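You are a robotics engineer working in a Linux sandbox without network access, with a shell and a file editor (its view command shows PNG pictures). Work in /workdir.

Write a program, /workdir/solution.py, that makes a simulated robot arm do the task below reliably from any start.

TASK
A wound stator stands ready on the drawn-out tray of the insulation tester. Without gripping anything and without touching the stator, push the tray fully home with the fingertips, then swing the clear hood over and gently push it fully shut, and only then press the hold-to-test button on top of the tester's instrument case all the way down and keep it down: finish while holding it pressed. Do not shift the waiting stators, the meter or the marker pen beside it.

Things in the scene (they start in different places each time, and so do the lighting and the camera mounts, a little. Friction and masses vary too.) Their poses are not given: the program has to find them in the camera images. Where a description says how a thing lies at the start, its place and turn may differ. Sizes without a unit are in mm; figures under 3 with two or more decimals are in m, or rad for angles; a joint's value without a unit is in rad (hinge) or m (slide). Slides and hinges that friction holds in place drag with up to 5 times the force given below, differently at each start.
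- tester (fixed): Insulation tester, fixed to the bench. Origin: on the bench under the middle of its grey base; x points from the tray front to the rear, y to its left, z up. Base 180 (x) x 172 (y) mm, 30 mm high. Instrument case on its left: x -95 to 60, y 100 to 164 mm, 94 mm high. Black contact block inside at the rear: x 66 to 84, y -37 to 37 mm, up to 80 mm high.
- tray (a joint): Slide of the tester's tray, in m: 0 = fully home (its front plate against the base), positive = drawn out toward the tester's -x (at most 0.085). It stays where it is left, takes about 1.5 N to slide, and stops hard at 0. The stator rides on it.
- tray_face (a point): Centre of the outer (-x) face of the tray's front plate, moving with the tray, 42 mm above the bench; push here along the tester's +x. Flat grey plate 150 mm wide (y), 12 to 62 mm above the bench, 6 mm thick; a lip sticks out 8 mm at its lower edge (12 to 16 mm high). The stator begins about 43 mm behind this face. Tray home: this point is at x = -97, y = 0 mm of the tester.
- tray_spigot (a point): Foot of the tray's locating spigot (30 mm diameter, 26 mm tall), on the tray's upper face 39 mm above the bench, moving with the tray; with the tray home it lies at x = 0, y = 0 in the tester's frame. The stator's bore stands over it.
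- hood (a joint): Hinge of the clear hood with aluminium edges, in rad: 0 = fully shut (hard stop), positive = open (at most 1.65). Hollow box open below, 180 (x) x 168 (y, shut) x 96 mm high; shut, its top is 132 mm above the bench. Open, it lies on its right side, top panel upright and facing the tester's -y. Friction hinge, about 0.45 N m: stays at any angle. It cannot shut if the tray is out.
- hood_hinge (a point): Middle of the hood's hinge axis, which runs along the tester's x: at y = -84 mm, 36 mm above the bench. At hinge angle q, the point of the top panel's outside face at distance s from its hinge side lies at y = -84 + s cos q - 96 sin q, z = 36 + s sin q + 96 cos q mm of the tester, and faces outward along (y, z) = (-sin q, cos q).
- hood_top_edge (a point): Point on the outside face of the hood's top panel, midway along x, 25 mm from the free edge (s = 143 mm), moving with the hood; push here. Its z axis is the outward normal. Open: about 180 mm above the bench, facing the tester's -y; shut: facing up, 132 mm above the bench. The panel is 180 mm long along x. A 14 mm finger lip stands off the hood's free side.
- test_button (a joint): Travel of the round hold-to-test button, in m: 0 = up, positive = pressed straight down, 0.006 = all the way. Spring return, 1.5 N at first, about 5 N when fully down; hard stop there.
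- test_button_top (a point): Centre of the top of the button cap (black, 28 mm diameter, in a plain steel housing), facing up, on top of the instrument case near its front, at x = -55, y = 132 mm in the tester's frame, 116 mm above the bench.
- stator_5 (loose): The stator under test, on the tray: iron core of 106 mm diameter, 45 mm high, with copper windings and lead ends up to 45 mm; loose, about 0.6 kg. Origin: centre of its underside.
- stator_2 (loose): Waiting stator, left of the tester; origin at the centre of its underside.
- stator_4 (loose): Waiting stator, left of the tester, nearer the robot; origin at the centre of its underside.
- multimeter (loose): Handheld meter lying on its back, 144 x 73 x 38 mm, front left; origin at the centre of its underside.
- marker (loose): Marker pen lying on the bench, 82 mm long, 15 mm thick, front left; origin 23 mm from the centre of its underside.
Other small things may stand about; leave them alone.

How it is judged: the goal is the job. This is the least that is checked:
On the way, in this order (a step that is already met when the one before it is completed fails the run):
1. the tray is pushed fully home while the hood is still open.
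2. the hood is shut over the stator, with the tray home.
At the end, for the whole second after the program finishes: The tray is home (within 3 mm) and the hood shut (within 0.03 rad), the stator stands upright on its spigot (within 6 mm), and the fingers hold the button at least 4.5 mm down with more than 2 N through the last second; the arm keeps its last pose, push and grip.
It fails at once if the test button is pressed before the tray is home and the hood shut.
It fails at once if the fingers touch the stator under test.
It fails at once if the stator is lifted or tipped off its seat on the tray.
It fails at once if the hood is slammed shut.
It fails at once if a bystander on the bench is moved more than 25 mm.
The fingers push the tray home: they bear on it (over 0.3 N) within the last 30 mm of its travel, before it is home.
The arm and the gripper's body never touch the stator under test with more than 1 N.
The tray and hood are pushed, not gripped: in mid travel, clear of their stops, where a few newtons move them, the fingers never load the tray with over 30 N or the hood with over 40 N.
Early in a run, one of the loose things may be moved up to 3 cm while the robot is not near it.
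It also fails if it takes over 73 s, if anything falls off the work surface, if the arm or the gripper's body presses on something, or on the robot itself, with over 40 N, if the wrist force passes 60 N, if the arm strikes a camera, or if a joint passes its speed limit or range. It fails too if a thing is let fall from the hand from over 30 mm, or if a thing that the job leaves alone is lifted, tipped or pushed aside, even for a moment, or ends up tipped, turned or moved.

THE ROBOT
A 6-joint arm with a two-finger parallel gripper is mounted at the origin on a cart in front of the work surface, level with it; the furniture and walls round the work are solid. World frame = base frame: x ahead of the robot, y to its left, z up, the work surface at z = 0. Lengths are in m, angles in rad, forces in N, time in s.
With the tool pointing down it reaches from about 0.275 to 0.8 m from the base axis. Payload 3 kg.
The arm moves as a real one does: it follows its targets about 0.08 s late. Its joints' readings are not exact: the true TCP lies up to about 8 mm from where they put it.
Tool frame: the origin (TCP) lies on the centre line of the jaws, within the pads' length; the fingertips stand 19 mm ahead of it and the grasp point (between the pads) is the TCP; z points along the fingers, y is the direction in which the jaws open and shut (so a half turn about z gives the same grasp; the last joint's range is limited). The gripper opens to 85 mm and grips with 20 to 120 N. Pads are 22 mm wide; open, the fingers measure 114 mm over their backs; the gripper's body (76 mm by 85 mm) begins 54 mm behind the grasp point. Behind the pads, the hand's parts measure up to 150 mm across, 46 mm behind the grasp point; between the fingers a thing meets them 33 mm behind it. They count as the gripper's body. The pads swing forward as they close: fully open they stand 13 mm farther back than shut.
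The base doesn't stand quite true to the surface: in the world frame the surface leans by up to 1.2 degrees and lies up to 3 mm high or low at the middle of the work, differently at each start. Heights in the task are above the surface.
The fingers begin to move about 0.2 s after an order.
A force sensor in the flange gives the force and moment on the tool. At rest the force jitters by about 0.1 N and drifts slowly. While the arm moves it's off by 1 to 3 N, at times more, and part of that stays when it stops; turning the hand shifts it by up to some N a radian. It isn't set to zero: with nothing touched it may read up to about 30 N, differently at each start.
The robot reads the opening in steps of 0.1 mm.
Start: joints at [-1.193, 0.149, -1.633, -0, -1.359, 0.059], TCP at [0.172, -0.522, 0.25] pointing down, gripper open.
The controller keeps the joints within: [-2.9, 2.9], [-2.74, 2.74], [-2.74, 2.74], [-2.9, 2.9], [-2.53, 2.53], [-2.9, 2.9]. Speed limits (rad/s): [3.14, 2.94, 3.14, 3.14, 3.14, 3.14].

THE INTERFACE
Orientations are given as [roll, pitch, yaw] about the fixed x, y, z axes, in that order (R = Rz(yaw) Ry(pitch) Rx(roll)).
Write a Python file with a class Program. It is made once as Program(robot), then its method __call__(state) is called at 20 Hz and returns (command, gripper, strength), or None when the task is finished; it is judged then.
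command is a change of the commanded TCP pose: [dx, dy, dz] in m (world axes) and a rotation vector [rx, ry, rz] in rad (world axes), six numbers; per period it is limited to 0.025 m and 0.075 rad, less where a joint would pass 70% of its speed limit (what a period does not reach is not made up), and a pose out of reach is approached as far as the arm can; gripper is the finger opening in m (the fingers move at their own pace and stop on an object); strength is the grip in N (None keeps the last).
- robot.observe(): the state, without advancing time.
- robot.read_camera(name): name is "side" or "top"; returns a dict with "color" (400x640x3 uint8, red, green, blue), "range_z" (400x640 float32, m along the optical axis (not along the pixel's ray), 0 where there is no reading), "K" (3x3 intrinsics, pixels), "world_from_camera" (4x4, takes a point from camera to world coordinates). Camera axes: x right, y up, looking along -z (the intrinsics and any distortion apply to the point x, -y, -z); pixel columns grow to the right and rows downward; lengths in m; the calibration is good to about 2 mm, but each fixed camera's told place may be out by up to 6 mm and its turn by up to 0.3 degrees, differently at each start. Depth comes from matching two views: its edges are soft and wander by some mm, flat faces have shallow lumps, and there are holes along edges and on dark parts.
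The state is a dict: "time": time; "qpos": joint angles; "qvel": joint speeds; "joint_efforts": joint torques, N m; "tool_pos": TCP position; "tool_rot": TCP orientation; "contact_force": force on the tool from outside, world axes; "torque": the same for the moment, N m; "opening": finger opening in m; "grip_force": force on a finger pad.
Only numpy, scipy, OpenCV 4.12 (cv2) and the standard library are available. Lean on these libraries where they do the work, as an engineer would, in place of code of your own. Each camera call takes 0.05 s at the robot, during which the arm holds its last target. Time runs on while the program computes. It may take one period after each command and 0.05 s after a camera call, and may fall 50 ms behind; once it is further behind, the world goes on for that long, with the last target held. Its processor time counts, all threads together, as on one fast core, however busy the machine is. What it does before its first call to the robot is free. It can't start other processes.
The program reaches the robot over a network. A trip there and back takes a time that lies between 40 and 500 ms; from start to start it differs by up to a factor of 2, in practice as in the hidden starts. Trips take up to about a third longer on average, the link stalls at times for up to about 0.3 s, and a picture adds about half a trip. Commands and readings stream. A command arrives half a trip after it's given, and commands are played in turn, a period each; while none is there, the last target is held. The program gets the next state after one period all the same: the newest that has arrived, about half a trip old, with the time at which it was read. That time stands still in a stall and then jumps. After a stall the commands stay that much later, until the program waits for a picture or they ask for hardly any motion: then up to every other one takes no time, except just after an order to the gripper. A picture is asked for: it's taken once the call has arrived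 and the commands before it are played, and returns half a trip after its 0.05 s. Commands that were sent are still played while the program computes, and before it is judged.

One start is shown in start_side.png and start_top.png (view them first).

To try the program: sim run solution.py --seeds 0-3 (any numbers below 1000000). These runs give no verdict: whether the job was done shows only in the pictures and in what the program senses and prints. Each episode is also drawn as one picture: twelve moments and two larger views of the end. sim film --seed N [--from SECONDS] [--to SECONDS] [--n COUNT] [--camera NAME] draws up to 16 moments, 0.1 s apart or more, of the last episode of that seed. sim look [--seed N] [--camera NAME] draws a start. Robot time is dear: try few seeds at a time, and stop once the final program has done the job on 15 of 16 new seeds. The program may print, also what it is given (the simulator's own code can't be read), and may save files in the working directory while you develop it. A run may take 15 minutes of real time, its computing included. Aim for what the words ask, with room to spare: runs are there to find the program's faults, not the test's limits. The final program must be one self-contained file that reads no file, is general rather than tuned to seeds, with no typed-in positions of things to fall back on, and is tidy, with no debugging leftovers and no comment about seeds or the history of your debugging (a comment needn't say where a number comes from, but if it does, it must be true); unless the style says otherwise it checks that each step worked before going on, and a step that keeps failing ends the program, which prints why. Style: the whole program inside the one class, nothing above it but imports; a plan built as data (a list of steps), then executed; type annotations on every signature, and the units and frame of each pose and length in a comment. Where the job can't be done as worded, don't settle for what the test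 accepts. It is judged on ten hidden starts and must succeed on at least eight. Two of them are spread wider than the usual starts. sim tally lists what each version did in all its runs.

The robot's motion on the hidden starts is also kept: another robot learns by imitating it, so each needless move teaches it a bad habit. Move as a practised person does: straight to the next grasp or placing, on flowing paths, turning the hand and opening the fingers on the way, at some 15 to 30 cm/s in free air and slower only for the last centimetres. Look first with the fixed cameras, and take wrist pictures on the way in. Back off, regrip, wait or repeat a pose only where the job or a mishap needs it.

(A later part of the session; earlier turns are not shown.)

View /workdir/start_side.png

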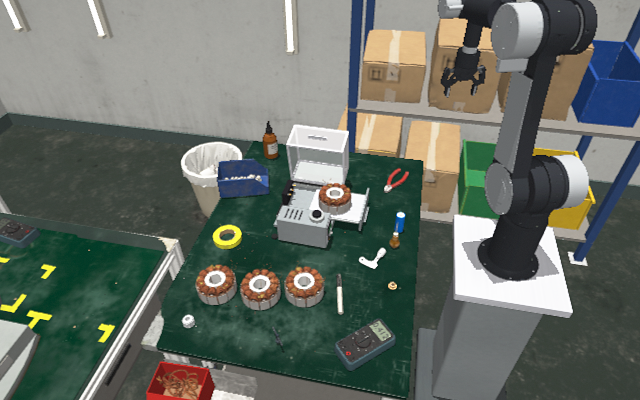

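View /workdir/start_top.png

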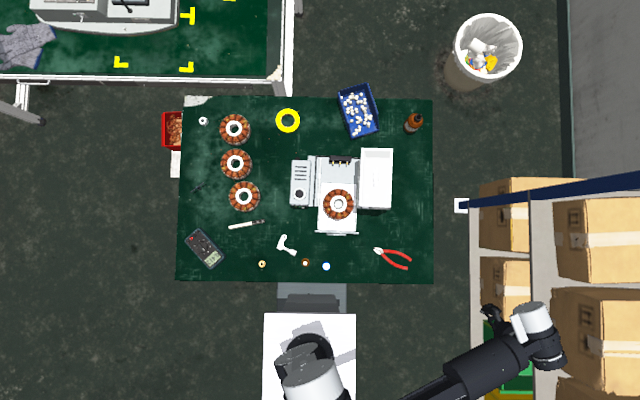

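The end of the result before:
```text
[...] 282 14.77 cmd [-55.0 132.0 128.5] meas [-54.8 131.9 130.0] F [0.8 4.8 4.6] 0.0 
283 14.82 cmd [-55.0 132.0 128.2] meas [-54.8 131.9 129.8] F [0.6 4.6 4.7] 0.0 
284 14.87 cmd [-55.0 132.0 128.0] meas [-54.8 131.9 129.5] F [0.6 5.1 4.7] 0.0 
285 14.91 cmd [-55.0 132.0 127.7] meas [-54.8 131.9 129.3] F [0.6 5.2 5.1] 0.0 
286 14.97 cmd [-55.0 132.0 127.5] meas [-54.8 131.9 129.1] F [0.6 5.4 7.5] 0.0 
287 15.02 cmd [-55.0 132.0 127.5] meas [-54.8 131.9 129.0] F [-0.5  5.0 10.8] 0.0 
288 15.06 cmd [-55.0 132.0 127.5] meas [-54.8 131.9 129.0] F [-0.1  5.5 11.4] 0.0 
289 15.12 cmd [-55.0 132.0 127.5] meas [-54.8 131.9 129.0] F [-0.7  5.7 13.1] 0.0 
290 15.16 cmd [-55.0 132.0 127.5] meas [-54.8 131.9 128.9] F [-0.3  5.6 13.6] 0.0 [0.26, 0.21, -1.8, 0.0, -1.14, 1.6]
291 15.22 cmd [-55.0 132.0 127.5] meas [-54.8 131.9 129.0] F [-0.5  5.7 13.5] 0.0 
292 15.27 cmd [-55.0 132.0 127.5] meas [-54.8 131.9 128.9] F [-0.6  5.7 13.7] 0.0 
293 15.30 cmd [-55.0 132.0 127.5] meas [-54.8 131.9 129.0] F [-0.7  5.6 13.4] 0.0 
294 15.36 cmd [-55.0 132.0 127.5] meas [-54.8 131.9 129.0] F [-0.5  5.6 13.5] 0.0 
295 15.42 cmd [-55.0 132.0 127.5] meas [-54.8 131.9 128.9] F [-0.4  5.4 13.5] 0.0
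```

View /workdir/pics/film_10_1.png

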